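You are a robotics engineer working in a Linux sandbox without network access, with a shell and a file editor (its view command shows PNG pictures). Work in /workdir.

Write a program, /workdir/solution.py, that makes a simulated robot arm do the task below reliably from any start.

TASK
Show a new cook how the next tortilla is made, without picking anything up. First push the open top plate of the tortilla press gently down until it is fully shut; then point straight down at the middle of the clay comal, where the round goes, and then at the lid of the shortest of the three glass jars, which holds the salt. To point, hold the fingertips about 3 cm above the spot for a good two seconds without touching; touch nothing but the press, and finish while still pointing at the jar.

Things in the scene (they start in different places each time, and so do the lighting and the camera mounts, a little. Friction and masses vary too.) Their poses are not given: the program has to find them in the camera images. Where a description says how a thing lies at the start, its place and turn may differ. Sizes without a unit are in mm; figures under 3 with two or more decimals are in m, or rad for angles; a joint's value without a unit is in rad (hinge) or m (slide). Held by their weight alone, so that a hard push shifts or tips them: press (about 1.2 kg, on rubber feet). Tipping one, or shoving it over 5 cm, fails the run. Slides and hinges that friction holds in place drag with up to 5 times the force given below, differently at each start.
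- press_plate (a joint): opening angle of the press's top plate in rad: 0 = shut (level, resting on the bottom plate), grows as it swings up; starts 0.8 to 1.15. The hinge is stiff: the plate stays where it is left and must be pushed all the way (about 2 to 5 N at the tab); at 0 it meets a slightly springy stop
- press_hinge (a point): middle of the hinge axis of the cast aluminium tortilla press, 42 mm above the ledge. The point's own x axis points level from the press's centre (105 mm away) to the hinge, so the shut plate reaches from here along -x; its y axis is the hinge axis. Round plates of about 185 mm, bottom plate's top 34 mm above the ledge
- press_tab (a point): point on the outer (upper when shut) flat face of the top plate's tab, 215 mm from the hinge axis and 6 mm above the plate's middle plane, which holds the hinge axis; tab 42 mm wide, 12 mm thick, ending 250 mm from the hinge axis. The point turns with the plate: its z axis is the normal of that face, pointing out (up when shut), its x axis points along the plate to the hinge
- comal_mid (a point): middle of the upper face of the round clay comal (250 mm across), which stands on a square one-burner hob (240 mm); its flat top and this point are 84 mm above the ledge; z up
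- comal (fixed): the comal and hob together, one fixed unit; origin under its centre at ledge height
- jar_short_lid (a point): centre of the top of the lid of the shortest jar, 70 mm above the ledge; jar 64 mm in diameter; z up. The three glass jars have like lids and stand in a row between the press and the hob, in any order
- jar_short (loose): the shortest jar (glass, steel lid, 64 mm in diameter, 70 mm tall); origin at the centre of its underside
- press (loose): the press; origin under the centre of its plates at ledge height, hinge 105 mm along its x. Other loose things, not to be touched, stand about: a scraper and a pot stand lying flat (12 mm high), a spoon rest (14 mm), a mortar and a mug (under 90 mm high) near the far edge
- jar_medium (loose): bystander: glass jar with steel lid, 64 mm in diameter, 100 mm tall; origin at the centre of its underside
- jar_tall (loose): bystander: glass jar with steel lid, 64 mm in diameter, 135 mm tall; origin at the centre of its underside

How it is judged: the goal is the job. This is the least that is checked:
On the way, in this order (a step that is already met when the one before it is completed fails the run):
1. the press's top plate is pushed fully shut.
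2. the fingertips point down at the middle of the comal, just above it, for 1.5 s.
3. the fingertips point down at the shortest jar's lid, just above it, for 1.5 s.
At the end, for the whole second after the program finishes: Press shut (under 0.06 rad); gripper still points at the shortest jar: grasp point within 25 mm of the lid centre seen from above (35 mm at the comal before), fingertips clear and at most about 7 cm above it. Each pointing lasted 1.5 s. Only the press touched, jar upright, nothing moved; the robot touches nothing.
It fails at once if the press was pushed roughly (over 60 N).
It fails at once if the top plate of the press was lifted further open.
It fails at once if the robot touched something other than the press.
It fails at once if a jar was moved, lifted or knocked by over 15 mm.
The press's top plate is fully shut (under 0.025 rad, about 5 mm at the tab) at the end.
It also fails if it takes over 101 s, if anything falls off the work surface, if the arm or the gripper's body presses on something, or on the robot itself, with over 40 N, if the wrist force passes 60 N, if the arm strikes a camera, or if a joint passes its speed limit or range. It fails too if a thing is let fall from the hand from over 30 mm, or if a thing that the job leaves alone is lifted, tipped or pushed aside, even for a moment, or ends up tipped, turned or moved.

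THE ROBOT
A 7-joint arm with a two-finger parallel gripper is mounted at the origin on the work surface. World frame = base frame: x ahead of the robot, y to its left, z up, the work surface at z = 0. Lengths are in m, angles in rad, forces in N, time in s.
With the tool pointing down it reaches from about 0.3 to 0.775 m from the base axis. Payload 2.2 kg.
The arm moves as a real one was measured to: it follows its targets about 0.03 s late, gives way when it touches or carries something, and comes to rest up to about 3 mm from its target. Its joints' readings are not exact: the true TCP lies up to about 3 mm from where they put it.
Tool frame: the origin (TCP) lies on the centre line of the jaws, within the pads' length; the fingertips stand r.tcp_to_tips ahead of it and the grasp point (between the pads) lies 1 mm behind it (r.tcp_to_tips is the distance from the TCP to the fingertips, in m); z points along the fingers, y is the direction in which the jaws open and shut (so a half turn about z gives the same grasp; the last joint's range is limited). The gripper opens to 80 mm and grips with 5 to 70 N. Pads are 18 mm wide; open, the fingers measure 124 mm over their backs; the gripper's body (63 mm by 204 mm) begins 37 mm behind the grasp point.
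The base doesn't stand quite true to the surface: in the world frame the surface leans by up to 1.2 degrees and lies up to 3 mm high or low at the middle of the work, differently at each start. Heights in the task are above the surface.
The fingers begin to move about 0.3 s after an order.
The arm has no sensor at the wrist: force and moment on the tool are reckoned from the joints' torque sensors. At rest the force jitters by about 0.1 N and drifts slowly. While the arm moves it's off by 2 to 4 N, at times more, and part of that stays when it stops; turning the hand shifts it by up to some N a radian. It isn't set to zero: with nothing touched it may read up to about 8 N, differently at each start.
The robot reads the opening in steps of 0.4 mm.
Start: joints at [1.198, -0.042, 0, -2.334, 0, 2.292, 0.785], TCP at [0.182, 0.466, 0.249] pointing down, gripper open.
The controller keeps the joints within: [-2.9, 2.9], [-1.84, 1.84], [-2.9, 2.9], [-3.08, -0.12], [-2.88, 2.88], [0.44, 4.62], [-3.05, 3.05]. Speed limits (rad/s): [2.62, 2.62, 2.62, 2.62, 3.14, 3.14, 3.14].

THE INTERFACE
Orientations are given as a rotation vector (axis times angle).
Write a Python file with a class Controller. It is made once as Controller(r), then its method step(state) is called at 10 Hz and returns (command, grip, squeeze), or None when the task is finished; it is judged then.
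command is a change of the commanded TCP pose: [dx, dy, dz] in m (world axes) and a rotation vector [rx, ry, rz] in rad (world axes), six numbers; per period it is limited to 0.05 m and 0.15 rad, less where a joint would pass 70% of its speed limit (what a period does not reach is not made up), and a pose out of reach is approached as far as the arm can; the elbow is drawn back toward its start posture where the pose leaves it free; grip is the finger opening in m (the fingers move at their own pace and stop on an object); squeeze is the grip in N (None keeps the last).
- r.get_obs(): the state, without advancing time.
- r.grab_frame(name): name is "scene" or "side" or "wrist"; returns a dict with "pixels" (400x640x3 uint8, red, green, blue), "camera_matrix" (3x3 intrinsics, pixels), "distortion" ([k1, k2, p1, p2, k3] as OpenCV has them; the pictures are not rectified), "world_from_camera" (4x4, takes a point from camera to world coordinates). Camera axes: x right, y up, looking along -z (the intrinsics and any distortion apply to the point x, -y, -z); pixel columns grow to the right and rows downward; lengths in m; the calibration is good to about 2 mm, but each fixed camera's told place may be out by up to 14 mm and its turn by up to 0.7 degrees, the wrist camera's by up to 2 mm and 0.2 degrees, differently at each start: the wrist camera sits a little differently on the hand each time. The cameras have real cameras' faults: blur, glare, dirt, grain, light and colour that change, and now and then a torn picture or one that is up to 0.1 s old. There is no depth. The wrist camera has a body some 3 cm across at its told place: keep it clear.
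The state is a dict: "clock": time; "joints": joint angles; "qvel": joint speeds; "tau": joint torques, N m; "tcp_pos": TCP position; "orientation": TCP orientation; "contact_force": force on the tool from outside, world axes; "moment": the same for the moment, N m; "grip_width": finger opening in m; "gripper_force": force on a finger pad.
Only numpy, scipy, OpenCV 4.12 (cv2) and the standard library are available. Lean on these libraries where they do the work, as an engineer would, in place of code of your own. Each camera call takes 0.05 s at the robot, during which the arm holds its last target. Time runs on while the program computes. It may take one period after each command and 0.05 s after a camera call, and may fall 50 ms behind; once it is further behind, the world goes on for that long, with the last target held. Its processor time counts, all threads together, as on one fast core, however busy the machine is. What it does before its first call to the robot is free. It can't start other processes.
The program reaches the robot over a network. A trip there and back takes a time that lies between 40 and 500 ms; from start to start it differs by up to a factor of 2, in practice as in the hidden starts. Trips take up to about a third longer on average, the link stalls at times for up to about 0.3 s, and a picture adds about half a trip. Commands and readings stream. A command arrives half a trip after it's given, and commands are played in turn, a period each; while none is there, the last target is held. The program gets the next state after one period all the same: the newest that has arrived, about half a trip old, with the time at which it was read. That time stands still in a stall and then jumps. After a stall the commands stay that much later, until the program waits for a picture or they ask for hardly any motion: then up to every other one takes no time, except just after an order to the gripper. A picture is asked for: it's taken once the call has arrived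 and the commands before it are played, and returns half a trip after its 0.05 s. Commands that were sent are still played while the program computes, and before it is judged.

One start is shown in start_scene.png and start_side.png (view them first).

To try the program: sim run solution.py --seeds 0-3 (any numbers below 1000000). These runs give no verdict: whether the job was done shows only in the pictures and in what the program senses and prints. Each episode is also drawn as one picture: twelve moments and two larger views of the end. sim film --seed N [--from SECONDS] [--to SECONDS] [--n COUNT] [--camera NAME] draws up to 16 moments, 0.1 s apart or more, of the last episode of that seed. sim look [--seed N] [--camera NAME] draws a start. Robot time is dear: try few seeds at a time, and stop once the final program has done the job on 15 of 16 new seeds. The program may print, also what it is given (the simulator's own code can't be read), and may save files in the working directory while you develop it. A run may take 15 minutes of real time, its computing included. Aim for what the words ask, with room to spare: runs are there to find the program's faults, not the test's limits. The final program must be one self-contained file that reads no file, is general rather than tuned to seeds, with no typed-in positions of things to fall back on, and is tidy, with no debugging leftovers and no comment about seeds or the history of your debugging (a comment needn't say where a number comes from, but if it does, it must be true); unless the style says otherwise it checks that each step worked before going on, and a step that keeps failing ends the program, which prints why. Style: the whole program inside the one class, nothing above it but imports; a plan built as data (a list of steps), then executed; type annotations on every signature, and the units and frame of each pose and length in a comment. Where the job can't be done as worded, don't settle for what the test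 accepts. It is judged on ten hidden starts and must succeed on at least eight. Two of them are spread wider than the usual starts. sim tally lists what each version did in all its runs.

View /workdir/start_scene.png

View /workdir/start_side.png

```bash
cd /workdir; ls -la; sim --help; sim run --help; sim look --help; sim film --help; nproc; python3 -c "import cv2, scipy, numpy; print(cv2.__version__, scipy.__version__, numpy.__version__)"; pip list 2>/dev/null
```

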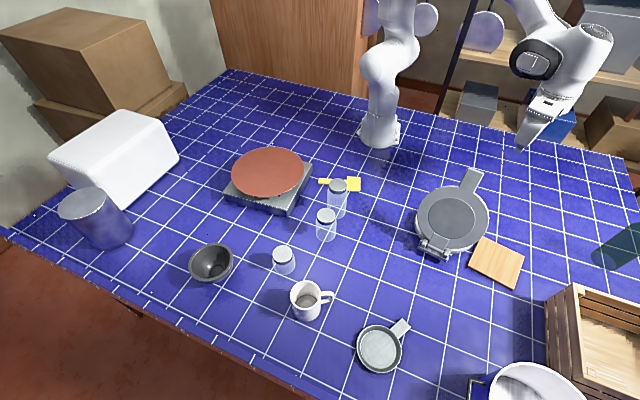

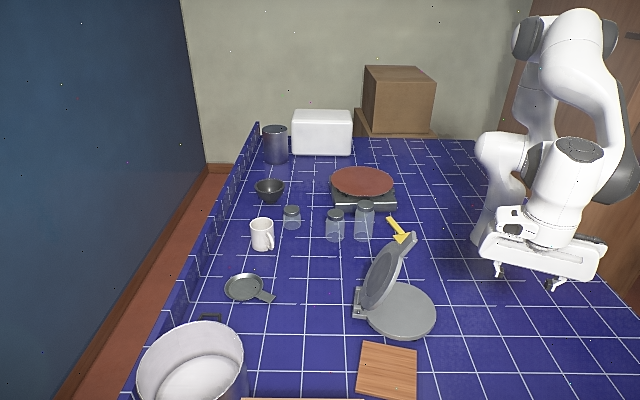

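```text
total 756
drwxr-xr-x  3 agent agent   4096 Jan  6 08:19 .
drwxr-xr-x 23 root  root    4096 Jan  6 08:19 ..
drwxr-xr-x  2 agent agent   4096 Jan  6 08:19 pics
-rw-r--r--  1 agent agent 414645 Jan  1  1970 start_scene.png
-rw-r--r--  1 agent agent 342984 Jan  1  1970 start_side.png
usage: sim [-h] {run,look,film,tally} ...

positional arguments:
  {run,look,film,tally}

options:
  -h, --help            show this help message and exit
usage: sim run [-h] [--seeds SEEDS] [--film] program

positional arguments:
  program

options:
  -h, --help     show this help message and exit
  --seeds SEEDS
  --film
usage: sim look [-h] [--seed SEED] [--camera CAMERA]

options:
  -h, --help       show this help message and exit
  --seed SEED
  --camera CAMERA
usage: sim film [-h] [--seed SEED] [--from START] [--to STOP] [--n N]
                [--camera CAMERA]

options:
  -h, --help       show this help message and exit
  --seed SEED
  --from START
  --to STOP
  --n N
  --camera CAMERA
4
4.12.0 1.16.1 2.3.5
```

```bash
cd /workdir; for s in 0 1 2 3 4 5; do sim look --seed $s; done; sim look --seed 0 --camera wrist; ls pics; sim tally
```

```text
picture: /workdir/pics/look_1.png
picture: /workdir/pics/look_2.png
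picture: /workdir/pics/look_3.png
picture: /workdir/pics/look_4.png
picture: /workdir/pics/look_5.png
picture: /workdir/pics/look_6.png
picture: /workdir/pics/look_7.png
look_1.png
look_2.png
look_3.png
look_4.png
look_5.png
look_6.png
look_7.png
no runs yet
```

```bash
cd /workdir; python3 -c "
import cv2,numpy as np
ims=[cv2.imread(f'pics/look_{i}.png') for i in range(1,8)]
print([i.shape for i in ims])
cv2.imwrite('m.png',np.vstack([np.hstack(ims[0:2]),np.hstack(ims[2:4]),np.hstack(ims[4:6])]))
"
```

View /workdir/m.png

View /workdir/pics/look_7.png

```text
[(400, 640, 3), (400, 640, 3), (400, 640, 3), (400, 640, 3), (400, 640, 3), (400, 640, 3), (400, 640, 3)]
```

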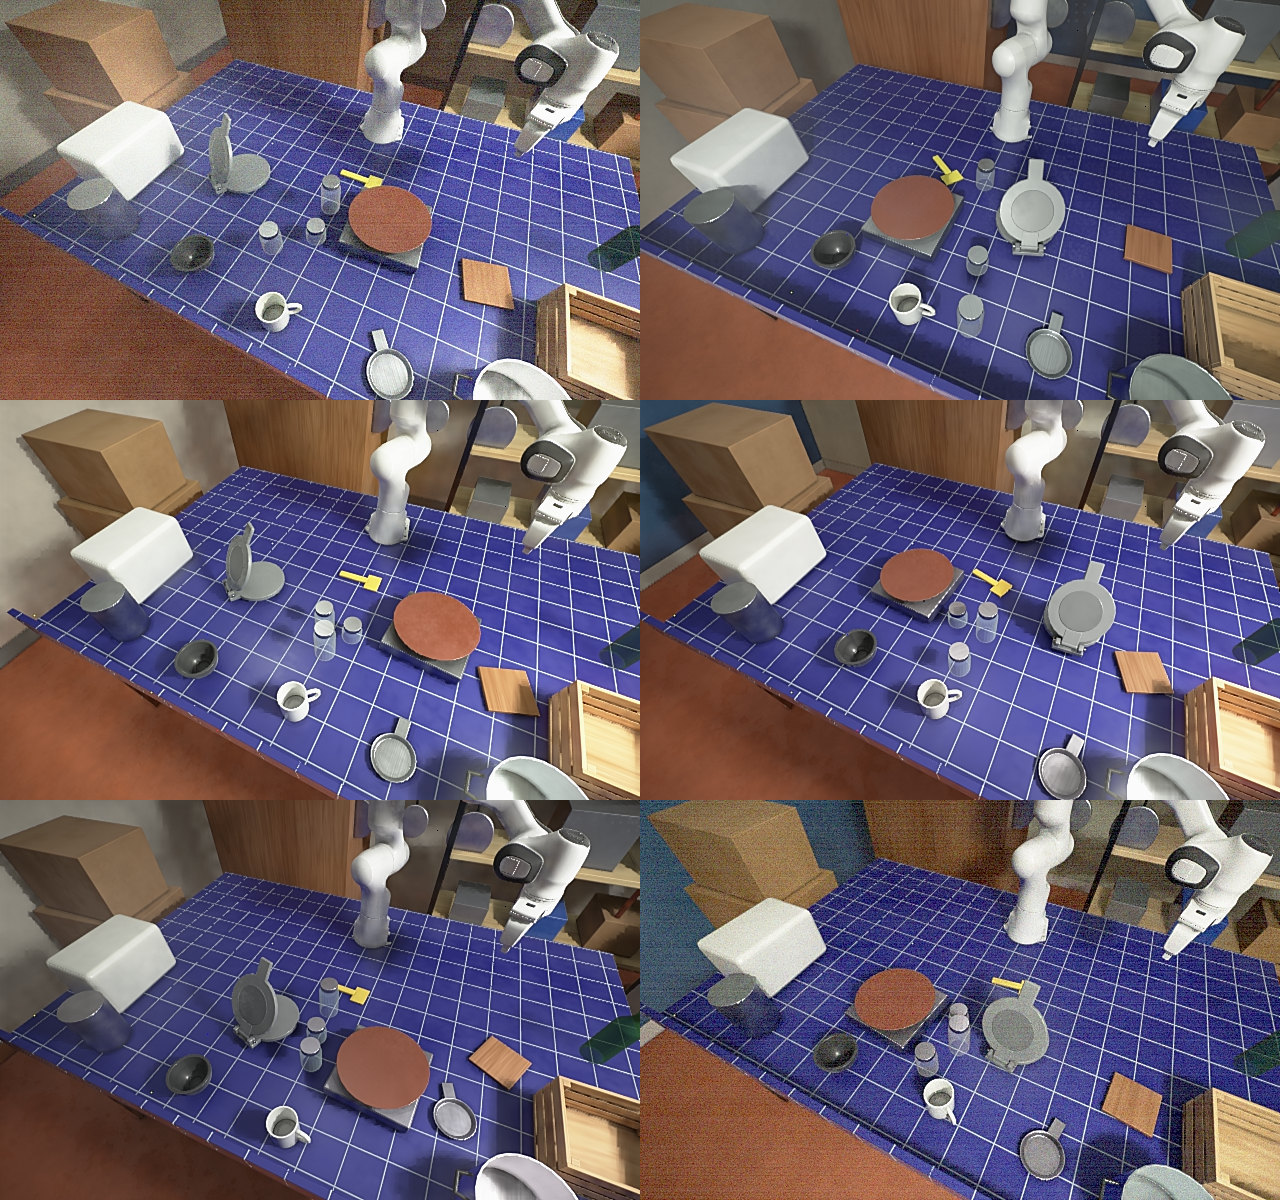

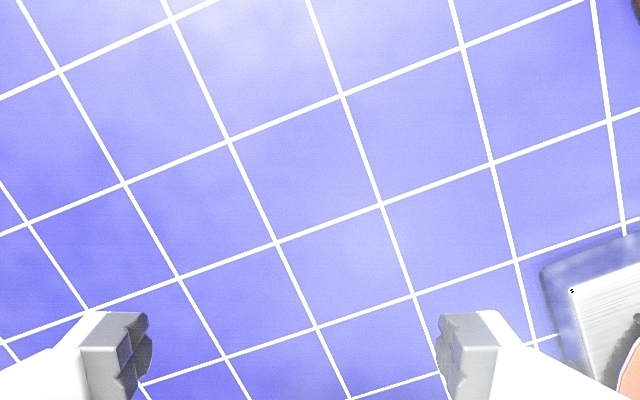

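```bash
cd /workdir; mkdir -p data; cat > probe.py <<'EOF'
import numpy as np, pickle, time, os
from scipy.spatial.transform import Rotation as R
np.set_printoptions(precision=4,suppress=True)
class Controller:
    def __init__(s,r):
        s.r=r; s.g=s.run(); s.log=[]
    def step(s,st):
        s.st=st
        return next(s.g,None)
    def move(s,p,rot,v=0.25):
        d=np.array(p)-s.p; w=(rot*s.R.inv()).as_rotvec()
        n=int(max(np.linalg.norm(d)/v,np.linalg.norm(w)/0.7)*15)+2
        u=np.linspace(0,1,n+1); u=u*u*(3-2*u)
        for k in np.diff(u): yield np.r_[d*k,w*k],0.0,20
        s.p=np.array(p);s.R=rot
        for k in range(5): yield np.zeros(6),0.0,20
    def grab(s,n):
        f=s.r.grab_frame(n); f['name']=n; f['obs']=s.r.get_obs(); s.log.append(f)
        return f
    def run(s):
        print(s.st, s.r.tcp_to_tips, [a for a in dir(s.r) if a[0]!='_'])
        s.p=np.array(s.st['tcp_pos']); s.R=R.from_rotvec(s.st['orientation'])
        for n in ['scene','side','wrist']:
            f=s.grab(n); print(n,{k:v for k,v in f.items() if k not in('pixels','obs')},f['obs']['clock'])
        T=np.eye(4);T[:3,:3]=s.R.as_matrix();T[:3,3]=s.p
        print(T); print(np.linalg.inv(T)@f['world_from_camera'])
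        yield from s.move(s.p+[0,0,0.2],s.R)
        down=R.from_rotvec([np.pi,0,0])
        for p in [(0.42,0.25,0.5),(0.45,0,0.5),(0.42,-0.25,0.5)]:
            yield from s.move(p,down)
            f=s.grab('wrist'); print(p,f['obs']['clock'],f['obs']['tcp_pos'],f['obs']['joints'],f['obs']['contact_force'])
        pickle.dump(s.log,open(f'data/probe.pkl','wb'))
EOF
sim run probe.py --seeds 0; python3 -c "
import pickle,cv2,numpy as np
L=pickle.load(open('data/probe.pkl','rb'))
ims=[f['pixels'][...,::-1] for f in L]
cv2.imwrite('m.png',np.vstack([np.hstack(ims[0:2]),np.hstack(ims[2:4]),np.hstack(ims[4:6])]))"
```

View /workdir/m.png

```text
seed 0: ran (13.31 s)
  peaks (forces smoothed over 0.04 s; joint_speed as a share of its limit): {'wrist_N': 2.01, 'joint_speed': 0.21}
  printed:
    {'clock': 0.0, 'joints': array([ 1.1977, -0.0425,  0.0001, -2.3365,  0.    ,  2.2922,  0.7854]), 'qvel': array([-0.0022, -0.0013, -0.0017, -0.0002,  0.0009,  0.003 ,  0.0004]), 'tau': array([  0.432 , -28.0976,   0.3799,  21.7273,   0.591 ,   2.3285,
             0.0005]), 'tcp_pos': array([0.1819, 0.4648, 0.2486]), 'orientation': array([ 2.594 ,  1.7704, -0.0024]), 'contact_force': array([ 1.3077,  1.197 , -1.9209]), 'moment': array([ 0.146 , -0.2991, -0.0884]), 'gripper_force': 0.0, 'grip_width': 0.08058} 0.008 ['Unreachable', 'get_obs', 'grab_frame', 'tcp_to_tips']
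    scene {'camera_matrix': array([[291.9278,   0.    , 324.2889],
           [  0.    , 291.9278, 207.8944],
           [  0.    ,   0.    ,   1.    ]]), 'distortion': array([0., 0., 0., 0., 0.]), 'world_from_camera': array([[-0.4212, -0.7154,  0.5575,  1.0237],
           [ 0.9067, -0.348 ,  0.2384,  0.2001],
           [ 0.0235,  0.6059,  0.7952,  0.8126],
           [ 0.    ,  0.    ,  0.    ,  1.    ]]), 'name': 'scene'} 0.2667
    side {'camera_matrix': array([[359.5   ,   0.    , 327.5389],
           [  0.    , 359.1111, 200.    ],
           [  0.    ,   0.    ,   1.    ]]), 'distortion': array([-0.0546,  0.0641,  0.0003, -0.    , -0.0207]), 'world_from_camera': array([[-0.9995,  0.03  , -0.0035,  0.5782],
           [-0.0189, -0.5315,  0.8469,  0.9609],
           [ 0.0235,  0.8465,  0.5318,  0.7576],
           [ 0.    ,  0.    ,  0.    ,  1.    ]]), 'name': 'side'} 0.6667
    wrist {'camera_matrix': array([[392.96,   0.  , 312.03],
           [  0.  , 391.87, 202.01],
           [  0.  ,   0.  ,   1.  ]]), 'distortion': array([-0.0515,  0.0546, -0.0006,  0.0004, -0.0178]), 'world_from_camera': array([[ 0.9315,  0.3452,  0.1147,  0.2125],
           [-0.3637,  0.8828,  0.2972,  0.5269],
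           [ 0.0014, -0.3186,  0.9479,  0.3327],
           [ 0.    ,  0.    ,  0.    ,  1.    ]]), 'name': 'wrist'} 1.1
    [[ 0.3644  0.9312 -0.0007  0.1819]
     [ 0.9312 -0.3644 -0.0017  0.4648]
     [-0.0018 -0.     -1.      0.2486]
     [ 0.      0.      0.      1.    ]]
    [[ 0.0007  0.9485  0.3168  0.0689]
     [ 1.     -0.0003 -0.0016  0.0059]
     [-0.0014  0.3168 -0.9485 -0.0843]
     [ 0.      0.      0.      1.    ]]
    (0.42, 0.25, 0.5) 6.6333 [0.4201 0.2503 0.4996] [ 0.6934 -0.2242 -0.136  -1.8736 -0.0319  1.6544  1.351 ] [ 6.1255 -2.9803 -2.8357]
    (0.45, 0, 0.5) 9.275 [0.4494 0.0005 0.4996] [ 0.276  -0.3515 -0.224  -1.989  -0.0782  1.6457  0.8585] [ 5.7345 -3.5572 -2.0253]
    (0.42, -0.25, 0.5) 11.8833 [ 0.4195 -0.249   0.4998] [-0.2038 -0.2346 -0.2884 -1.874  -0.0679  1.6491  0.3079] [ 5.3069 -3.5383 -3.3043]
seed 0 drawn, picture: /workdir/pics/film_1_0.png
1 run
```

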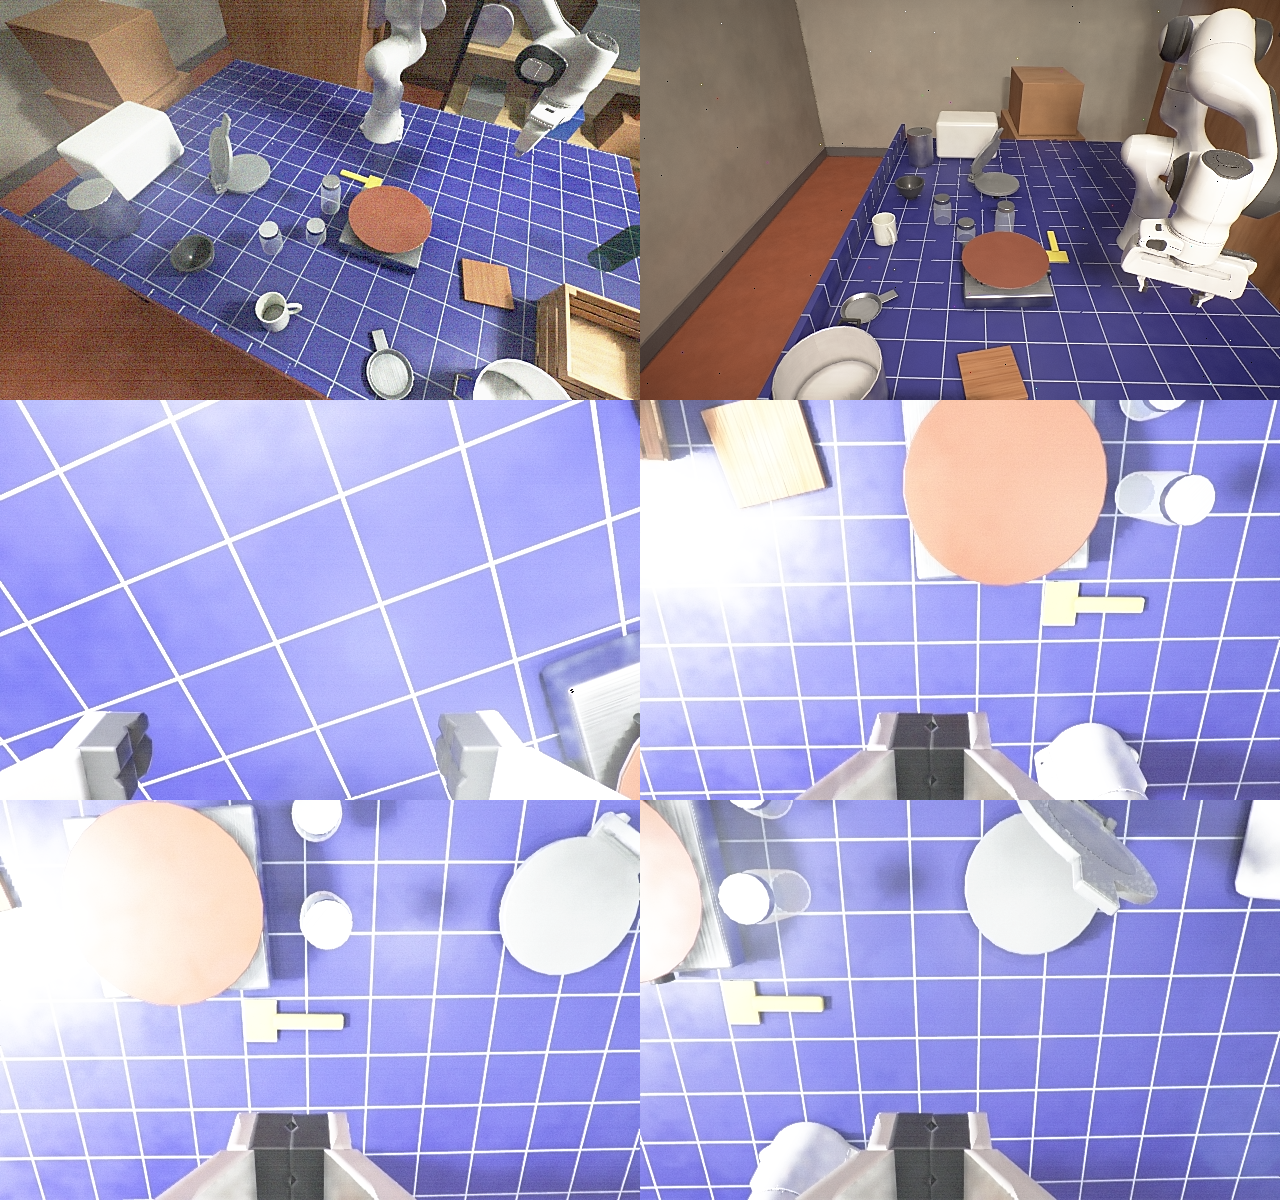

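```bash
cd /workdir; cat > probe.py <<'EOF'
import numpy as np, pickle, time, os
from scipy.spatial.transform import Rotation as R
np.set_printoptions(precision=3,suppress=True)
class Controller:
    def __init__(s,r):
        s.r=r; s.g=s.run(); s.log=[]
    def step(s,st):
        s.st=st
        return next(s.g,None)
    def move(s,p,rot,v=0.3):
        d=np.array(p)-s.p; w=(rot*s.R.inv()).as_rotvec()
        n=int(max(np.linalg.norm(d)/v,np.linalg.norm(w)/0.9)*15)+2
        u=np.linspace(0,1,n+1); u=u*u*(3-2*u)
        for k in np.diff(u): yield np.r_[d*k,w*k],0.0,20
        s.p=np.array(p);s.R=rot
        for k in range(3): yield np.zeros(6),0.0,20
    def grab(s,n):
        f=s.r.grab_frame(n); f['name']=n; f['obs']=s.r.get_obs(); s.log.append(f)
        return f
    def run(s):
        s.p=np.array(s.st['tcp_pos']); s.R=R.from_rotvec(s.st['orientation'])
        for n in ['scene','side','wrist']: f=s.grab(n)
        T=np.eye(4);T[:3,:3]=s.R.as_matrix();T[:3,3]=s.p
        M=np.linalg.inv(T)@f['world_from_camera']
        yield from s.move(s.p+[0,0,0.15],s.R)
        for y in [.36,.18,0,-.18,-.36]:
            e=np.array([.45,y,.62]); z=e-[.52,.55*y,.05]; z/=np.linalg.norm(z)
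            x=np.cross([1,0,0],z); x/=np.linalg.norm(x)
            C=np.eye(4); C[:3,:3]=np.c_[x,np.cross(z,x),z]; C[:3,3]=e
            T=C@np.linalg.inv(M)
            yield from s.move(T[:3,3],R.from_matrix(T[:3,:3]))
            f=s.grab('wrist')
        print(f['obs']['clock'],f['obs']['tcp_pos']-s.p,f['obs']['joints'])
        n='data/s_%06d.pkl'%(abs(s.log[0]['world_from_camera'][:3,3].sum())*1e6%1e6); print(n)
        pickle.dump(s.log,open(n,'wb'))
EOF
sim run probe.py --seeds 0-7 | tee run.txt | grep -v peaks
cat > ren.py <<'EOF'
import re,os,sys
seed=None
for l in open('run.txt'):
    m=re.match(r'seed (\d+):',l)
    if m: seed=int(m[1])
    m=re.search(r'data/s_\d+.pkl',l)
    if m and os.path.exists(m[0]): os.rename(m[0],f'data/{sys.argv[1]}{seed}.pkl')
EOF
python3 ren.py a; python3 -c "
import pickle,cv2,numpy as np
for k in (0,1):
  rows=[]
  for s in range(4*k,4*k+4):
    L=pickle.load(open(f'data/a{s}.pkl','rb'))
    rows.append(np.hstack([L[i]['pixels'][...,::-1] for i in (3,5,7)]))
  cv2.imwrite(f'm{k}.png',np.vstack(rows))"
```

View /workdir/m0.png

View /workdir/m1.png

```text
seed 0: ran (13.57 s)
  printed:
    12.1583 [ 0.     0.001 -0.   ] [-0.033 -0.246 -0.695 -1.876  0.342  1.841  0.058]
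    data/s_036380.pkl
seed 1: ran (13.73 s)
  printed:
    12.3167 [ 0.     0.001 -0.   ] [-0.033 -0.246 -0.695 -1.876  0.342  1.841  0.058]
    data/s_986850.pkl
seed 2: ran (13.02 s)
  printed:
    11.625 [ 0.     0.001 -0.   ] [-0.033 -0.246 -0.695 -1.876  0.342  1.841  0.058]
    data/s_037837.pkl
seed 3: ran (12.79 s)
  printed:
    11.4083 [-0.  0. -0.] [-0.033 -0.247 -0.695 -1.876  0.342  1.841  0.058]
    data/s_025287.pkl
seed 4: ran (13.72 s)
  printed:
    12.3 [-0.  0. -0.] [-0.033 -0.246 -0.695 -1.876  0.342  1.841  0.058]
    data/s_072207.pkl
seed 5: ran (13.69 s)
  printed:
    12.2667 [ 0.  0. -0.] [-0.033 -0.246 -0.696 -1.876  0.342  1.841  0.059]
    data/s_014864.pkl
seed 6: ran (14.22 s)
  printed:
    12.7833 [ 0.     0.001 -0.   ] [-0.032 -0.247 -0.695 -1.876  0.342  1.841  0.059]
    data/s_041419.pkl
seed 7: ran (13.69 s)
  printed:
    12.2917 [-0.     0.001 -0.001] [-0.033 -0.248 -0.695 -1.878  0.342  1.842  0.059]
    data/s_966729.pkl
seed 0 drawn, picture: /workdir/pics/film_9_0.png
seed 1 drawn, picture: /workdir/pics/film_9_1.png
seed 2 drawn, picture: /workdir/pics/film_9_2.png
seed 3 drawn, picture: /workdir/pics/film_9_3.png
seed 4 drawn, picture: /workdir/pics/film_9_4.png
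seed 5 drawn, picture: /workdir/pics/film_9_5.png
seed 6 drawn, picture: /workdir/pics/film_9_6.png
seed 7 drawn, picture: /workdir/pics/film_9_7.png
8 run
```

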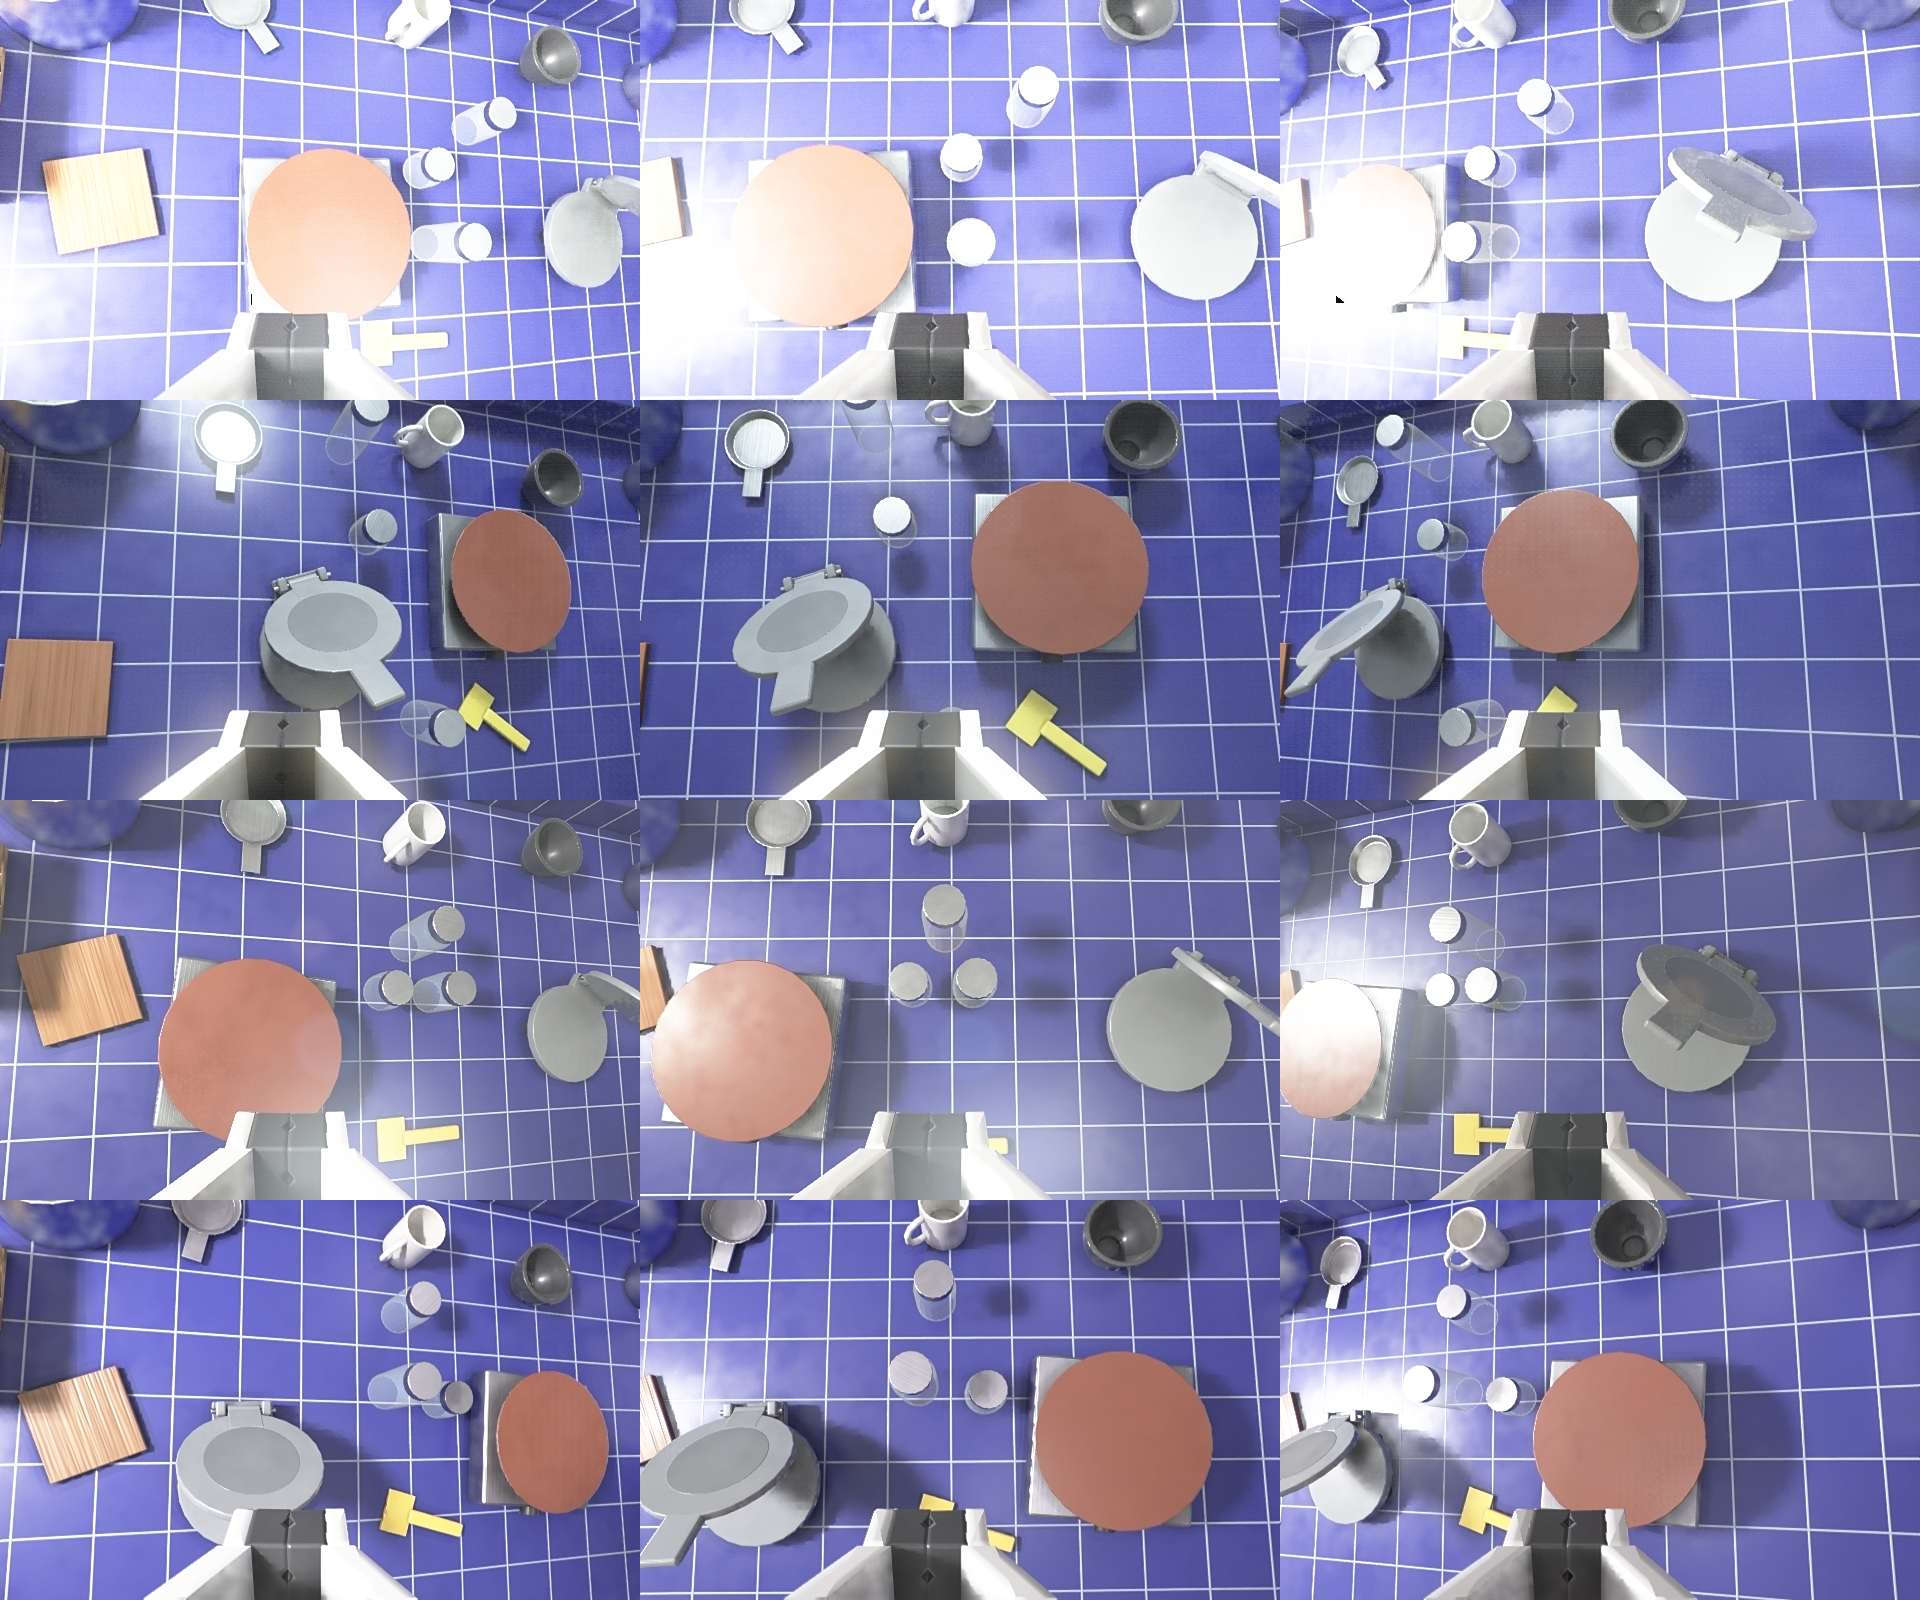

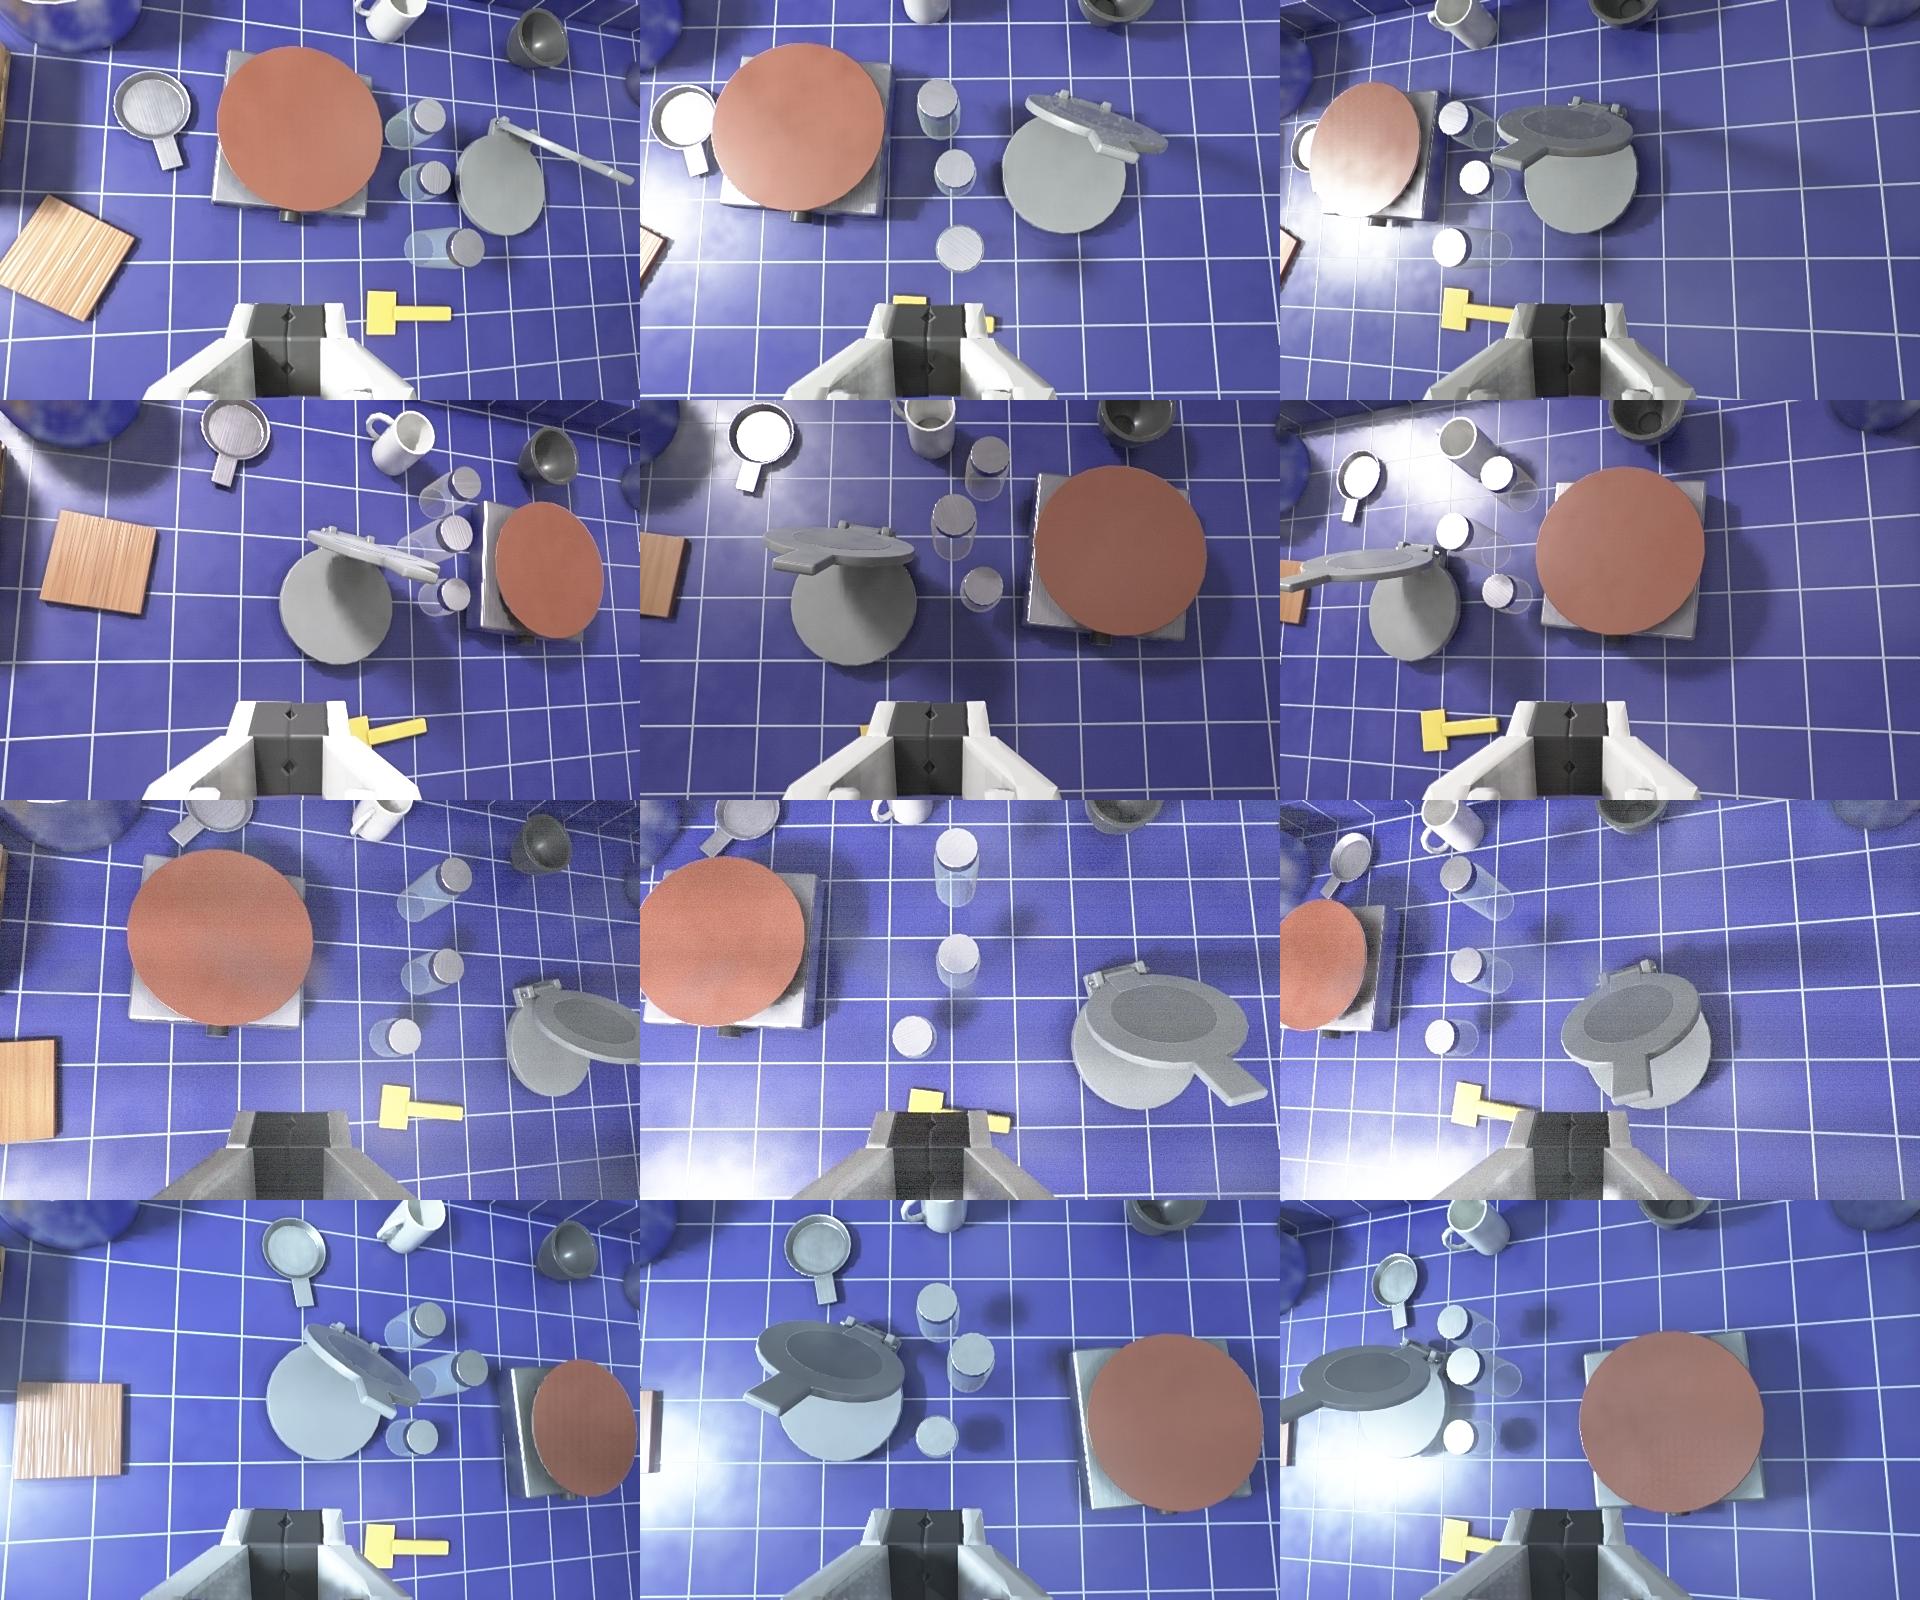

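```bash
cd /workdir; cat > vis.py <<'EOF'
import numpy as np, cv2, pickle, time
from scipy.optimize import least_squares
from scipy.spatial.transform import Rotation
from scipy import ndimage
np.set_printoptions(precision=4,suppress=True,linewidth=160)
def mkview(f):
    K=f['camera_matrix']
    im=cv2.undistort(f['pixels'],K,f['distortion'])
    sm=cv2.morphologyEx(cv2.GaussianBlur(im,(0,0),0.8),cv2.MORPH_OPEN,cv2.getStructuringElement(cv2.MORPH_ELLIPSE,(7,7)))
    lab=cv2.GaussianBlur(cv2.cvtColor(sm.astype(np.float32)/255,cv2.COLOR_RGB2Lab),(0,0),0.8)
    ok=np.zeros(im.shape[:2],np.uint8); ok[5:-5,5:-5]=1
    cv2.fillPoly(ok,[np.array([[220,292],[360,292],[370,330],[450,400],[120,400],[210,330]])],0)
    T=f['world_from_camera']
    P=K@np.diag([1,-1,-1])@np.linalg.inv(T)[:3]
    return dict(im=im,lab=lab,ok=ok,P=P,eye=T[:3,3],field=field(lab)*ok[...,None])
def field(lab):
    gx=cv2.Sobel(lab,-1,1,0,scale=1/8);gy=cv2.Sobel(lab,-1,0,1,scale=1/8)
    xx,yy,xy=(gx*gx).sum(2),(gy*gy).sum(2),(gx*gy).sum(2)
    return np.dstack([xx-yy,2*xy])/(xx+yy+2.5**2)[...,None]
def proj(v,X):
    h=X@v['P'][:,:3].T+v['P'][:,3]
    return h[...,:2]/h[...,2:]
X0,Y0,CELL,NX,NY=.2,-.66,.003,240,440
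def discmap(views,r,z):
    n=int(r/CELL)+6
    a,b=np.mgrid[-n:n+1,-n:n+1]
    ring=np.exp(-.5*((np.hypot(a,b)-r/CELL)/1.0)**2); ring/=ring.sum()
    ang=2*np.arctan2(a,b)
    tot=np.zeros((NY,NX,2),np.float32); cnt=np.zeros((NY,NX),np.float32)
    for v in views:
        H=v['P']@np.array([[CELL,0,X0],[0,CELL,Y0],[0,0,z],[0,0,1]])
        fl=cv2.WARP_INVERSE_MAP|cv2.INTER_LINEAR
        top=cv2.warpPerspective(v['lab'],H,(NX,NY),flags=fl,borderMode=cv2.BORDER_REPLICATE)
        ok=cv2.warpPerspective(v['ok'],H,(NX,NY),flags=fl)
        tot+=field(top/1.8)*ok[...,None]; cnt+=ok
    s=cv2.filter2D(tot[...,0],-1,ring*np.cos(ang))+cv2.filter2D(tot[...,1],-1,ring*np.sin(ang))
    return s/(cv2.filter2D(cnt,-1,ring)+1)
def peaks(s,k):
    i,j=np.nonzero(s==ndimage.maximum_filter(s,11))
    o=np.argsort(-s[i,j])[:k]
    return np.c_[X0+CELL*j[o],Y0+CELL*i[o],s[i,j][o]]
def load(n): return [mkview(f) for f in pickle.load(open(f'data/{n}.pkl','rb'))[3:]]
if __name__=='__main__':
  for s in range(8):
    t=time.time();V=load(f'a{s}');print('seed',s,time.time()-t)
    for nm,r,z in [('comal',.125,.084),('press',.0925,.034),('s',.03,.07),('m',.03,.1),('t',.03,.135)]:
        print(nm,np.round(peaks(discmap(V,r,z),4),3).tolist())
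    print(time.time()-t)
EOF
python3 vis.py; python3 -c "
import pickle,cv2,numpy as np
g=lambda s,i:pickle.load(open(f'data/a{s}.pkl','rb'))[i]['pixels'][...,::-1]
a=[g(4,3)[90:250,440:640],g(6,5)[150:310,430:630],g(4,5)[80:240,340:540],g(4,3)[90:250,330:530]]
a=[cv2.resize(x,None,fx=4,fy=4,interpolation=cv2.INTER_CUBIC) for x in a]
cv2.imwrite('m.png',np.vstack([np.hstack(a[:2]),np.hstack(a[2:])]))"
```

View /workdir/m.png

```text
seed 0 0.2300863265991211
comal [[0.473, 0.18, 0.39], [0.464, -0.351, 0.131], [0.872, -0.246, 0.124], [0.479, -0.327, 0.112]]
press [[0.467, -0.363, 0.418], [0.869, -0.288, 0.198], [0.824, 0.528, 0.188], [0.533, 0.51, 0.163]]
s [[0.59, -0.012, 0.565], [0.689, -0.129, 0.307], [0.461, -0.003, 0.253], [0.797, -0.306, 0.196]]
m [[0.677, -0.12, 0.584], [0.461, -0.012, 0.288], [0.461, -0.042, 0.258], [0.581, -0.009, 0.205]]
t [[0.461, -0.024, 0.552], [0.404, -0.012, 0.145], [0.773, 0.084, 0.143], [0.782, 0.204, 0.143]]
0.5709633827209473
seed 1 0.1442122459411621
comal [[0.569, -0.15, 0.57], [0.428, 0.171, 0.159], [0.803, -0.216, 0.121], [0.797, -0.057, 0.117]]
press [[0.452, 0.177, 0.23], [0.422, 0.561, 0.144], [0.371, 0.561, 0.142], [0.275, 0.003, 0.142]]
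s [[0.647, 0.09, 0.551], [0.857, 0.186, 0.37], [0.326, -0.012, 0.252], [0.329, 0.024, 0.185]]
m [[0.332, 0.003, 0.439], [0.833, 0.156, 0.343], [0.635, 0.069, 0.166], [0.836, 0.06, 0.16]]
t [[0.809, 0.126, 0.429], [0.341, 0.021, 0.152], [0.38, 0.486, 0.142], [0.509, 0.135, 0.142]]
0.4410872459411621
seed 2 0.11534881591796875
comal [[0.452, 0.291, 0.487], [0.581, 0.504, 0.119], [0.467, -0.336, 0.115], [0.47, 0.537, 0.107]]
press [[0.479, -0.327, 0.367], [0.545, 0.543, 0.187], [0.506, 0.531, 0.147], [0.869, 0.279, 0.134]]
s [[0.548, 0.063, 0.506], [0.551, -0.042, 0.28], [0.83, 0.003, 0.192], [0.506, 0.462, 0.152]]
m [[0.545, -0.03, 0.488], [0.647, 0.015, 0.223], [0.815, 0.012, 0.218], [0.542, 0.057, 0.176]]
t [[0.635, 0.012, 0.508], [0.536, 0.003, 0.152], [0.497, 0.459, 0.142], [0.539, -0.051, 0.14]]
0.41526269912719727
seed 3 0.11277055740356445
comal [[0.464, -0.234, 0.515], [0.2, 0.246, 0.126], [0.371, 0.294, 0.116], [0.392, 0.273, 0.109]]
press [[0.404, 0.291, 0.261], [0.497, 0.54, 0.184], [0.875, 0.351, 0.151], [0.827, -0.267, 0.147]]
s [[0.536, -0.048, 0.506], [0.698, 0.03, 0.296], [0.821, 0.006, 0.209], [0.776, 0.042, 0.187]]
m [[0.686, 0.027, 0.573], [0.554, 0.063, 0.282], [0.806, 0.015, 0.239], [0.527, -0.042, 0.2]]
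t [[0.548, 0.054, 0.48], [0.374, 0.213, 0.157], [0.782, 0.045, 0.15], [0.521, -0.006, 0.141]]
0.403533935546875
seed 4 0.11351943016052246
comal [[0.626, 0.222, 0.531], [0.845, 0.105, 0.142], [0.818, 0.375, 0.126], [0.596, -0.153, 0.111]]
press [[0.566, -0.168, 0.441], [0.425, 0.561, 0.194], [0.902, -0.264, 0.149], [0.818, 0.513, 0.147]]
s [[0.566, -0.003, 0.585], [0.671, 0.024, 0.256], [0.452, 0.012, 0.226], [0.821, -0.264, 0.199]]
m [[0.659, 0.021, 0.566], [0.452, 0.003, 0.274], [0.557, 0.0, 0.195], [0.851, 0.051, 0.192]]
t [[0.452, -0.009, 0.581], [0.623, 0.405, 0.173], [0.647, 0.003, 0.142], [0.647, 0.024, 0.139]]
0.41299009323120117
seed 5 0.10950493812561035
comal [[0.593, -0.237, 0.484], [0.827, -0.174, 0.15], [0.77, 0.474, 0.146], [0.737, 0.453, 0.136]]
press [[0.518, 0.15, 0.407], [0.833, 0.528, 0.174], [0.842, 0.306, 0.163], [0.821, 0.552, 0.159]]
s [[0.542, -0.045, 0.484], [0.737, -0.063, 0.309], [0.806, 0.024, 0.176], [0.788, -0.282, 0.17]]
m [[0.722, -0.054, 0.474], [0.635, -0.006, 0.204], [0.533, -0.036, 0.162], [0.794, 0.027, 0.151]]
t [[0.623, -0.003, 0.449], [0.524, 0.504, 0.143], [0.521, 0.453, 0.142], [0.572, 0.444, 0.141]]
0.40527963638305664
seed 6 0.10624289512634277
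comal [[0.605, 0.333, 0.59], [0.836, 0.426, 0.155], [0.821, 0.456, 0.141], [0.851, 0.354, 0.13]]
press [[0.452, -0.27, 0.274], [0.887, -0.267, 0.194], [0.845, 0.369, 0.15], [0.815, 0.546, 0.146]]
s [[0.47, 0.057, 0.628], [0.587, -0.009, 0.277], [0.818, 0.09, 0.193], [0.818, -0.27, 0.176]]
m [[0.581, -0.006, 0.553], [0.731, -0.009, 0.236], [0.467, 0.048, 0.232], [0.803, -0.249, 0.195]]
t [[0.713, -0.006, 0.552], [0.431, 0.54, 0.168], [0.38, 0.537, 0.167], [0.569, -0.003, 0.155]]
0.3951551914215088
seed 7 0.10785937309265137
comal [[0.488, -0.309, 0.509], [0.257, -0.387, 0.134], [0.251, -0.252, 0.112], [0.884, -0.282, 0.103]]
press [[0.524, 0.171, 0.278], [0.737, 0.204, 0.186], [0.881, -0.336, 0.185], [0.887, 0.018, 0.176]]
s [[0.47, 0.024, 0.569], [0.662, 0.027, 0.282], [0.812, 0.048, 0.206], [0.854, 0.0, 0.179]]
m [[0.653, 0.021, 0.586], [0.578, -0.015, 0.235], [0.467, 0.021, 0.213], [0.839, 0.012, 0.187]]
t [[0.569, -0.024, 0.527], [0.809, 0.042, 0.187], [0.638, 0.024, 0.16], [0.587, 0.213, 0.154]]
0.403545618057251
```

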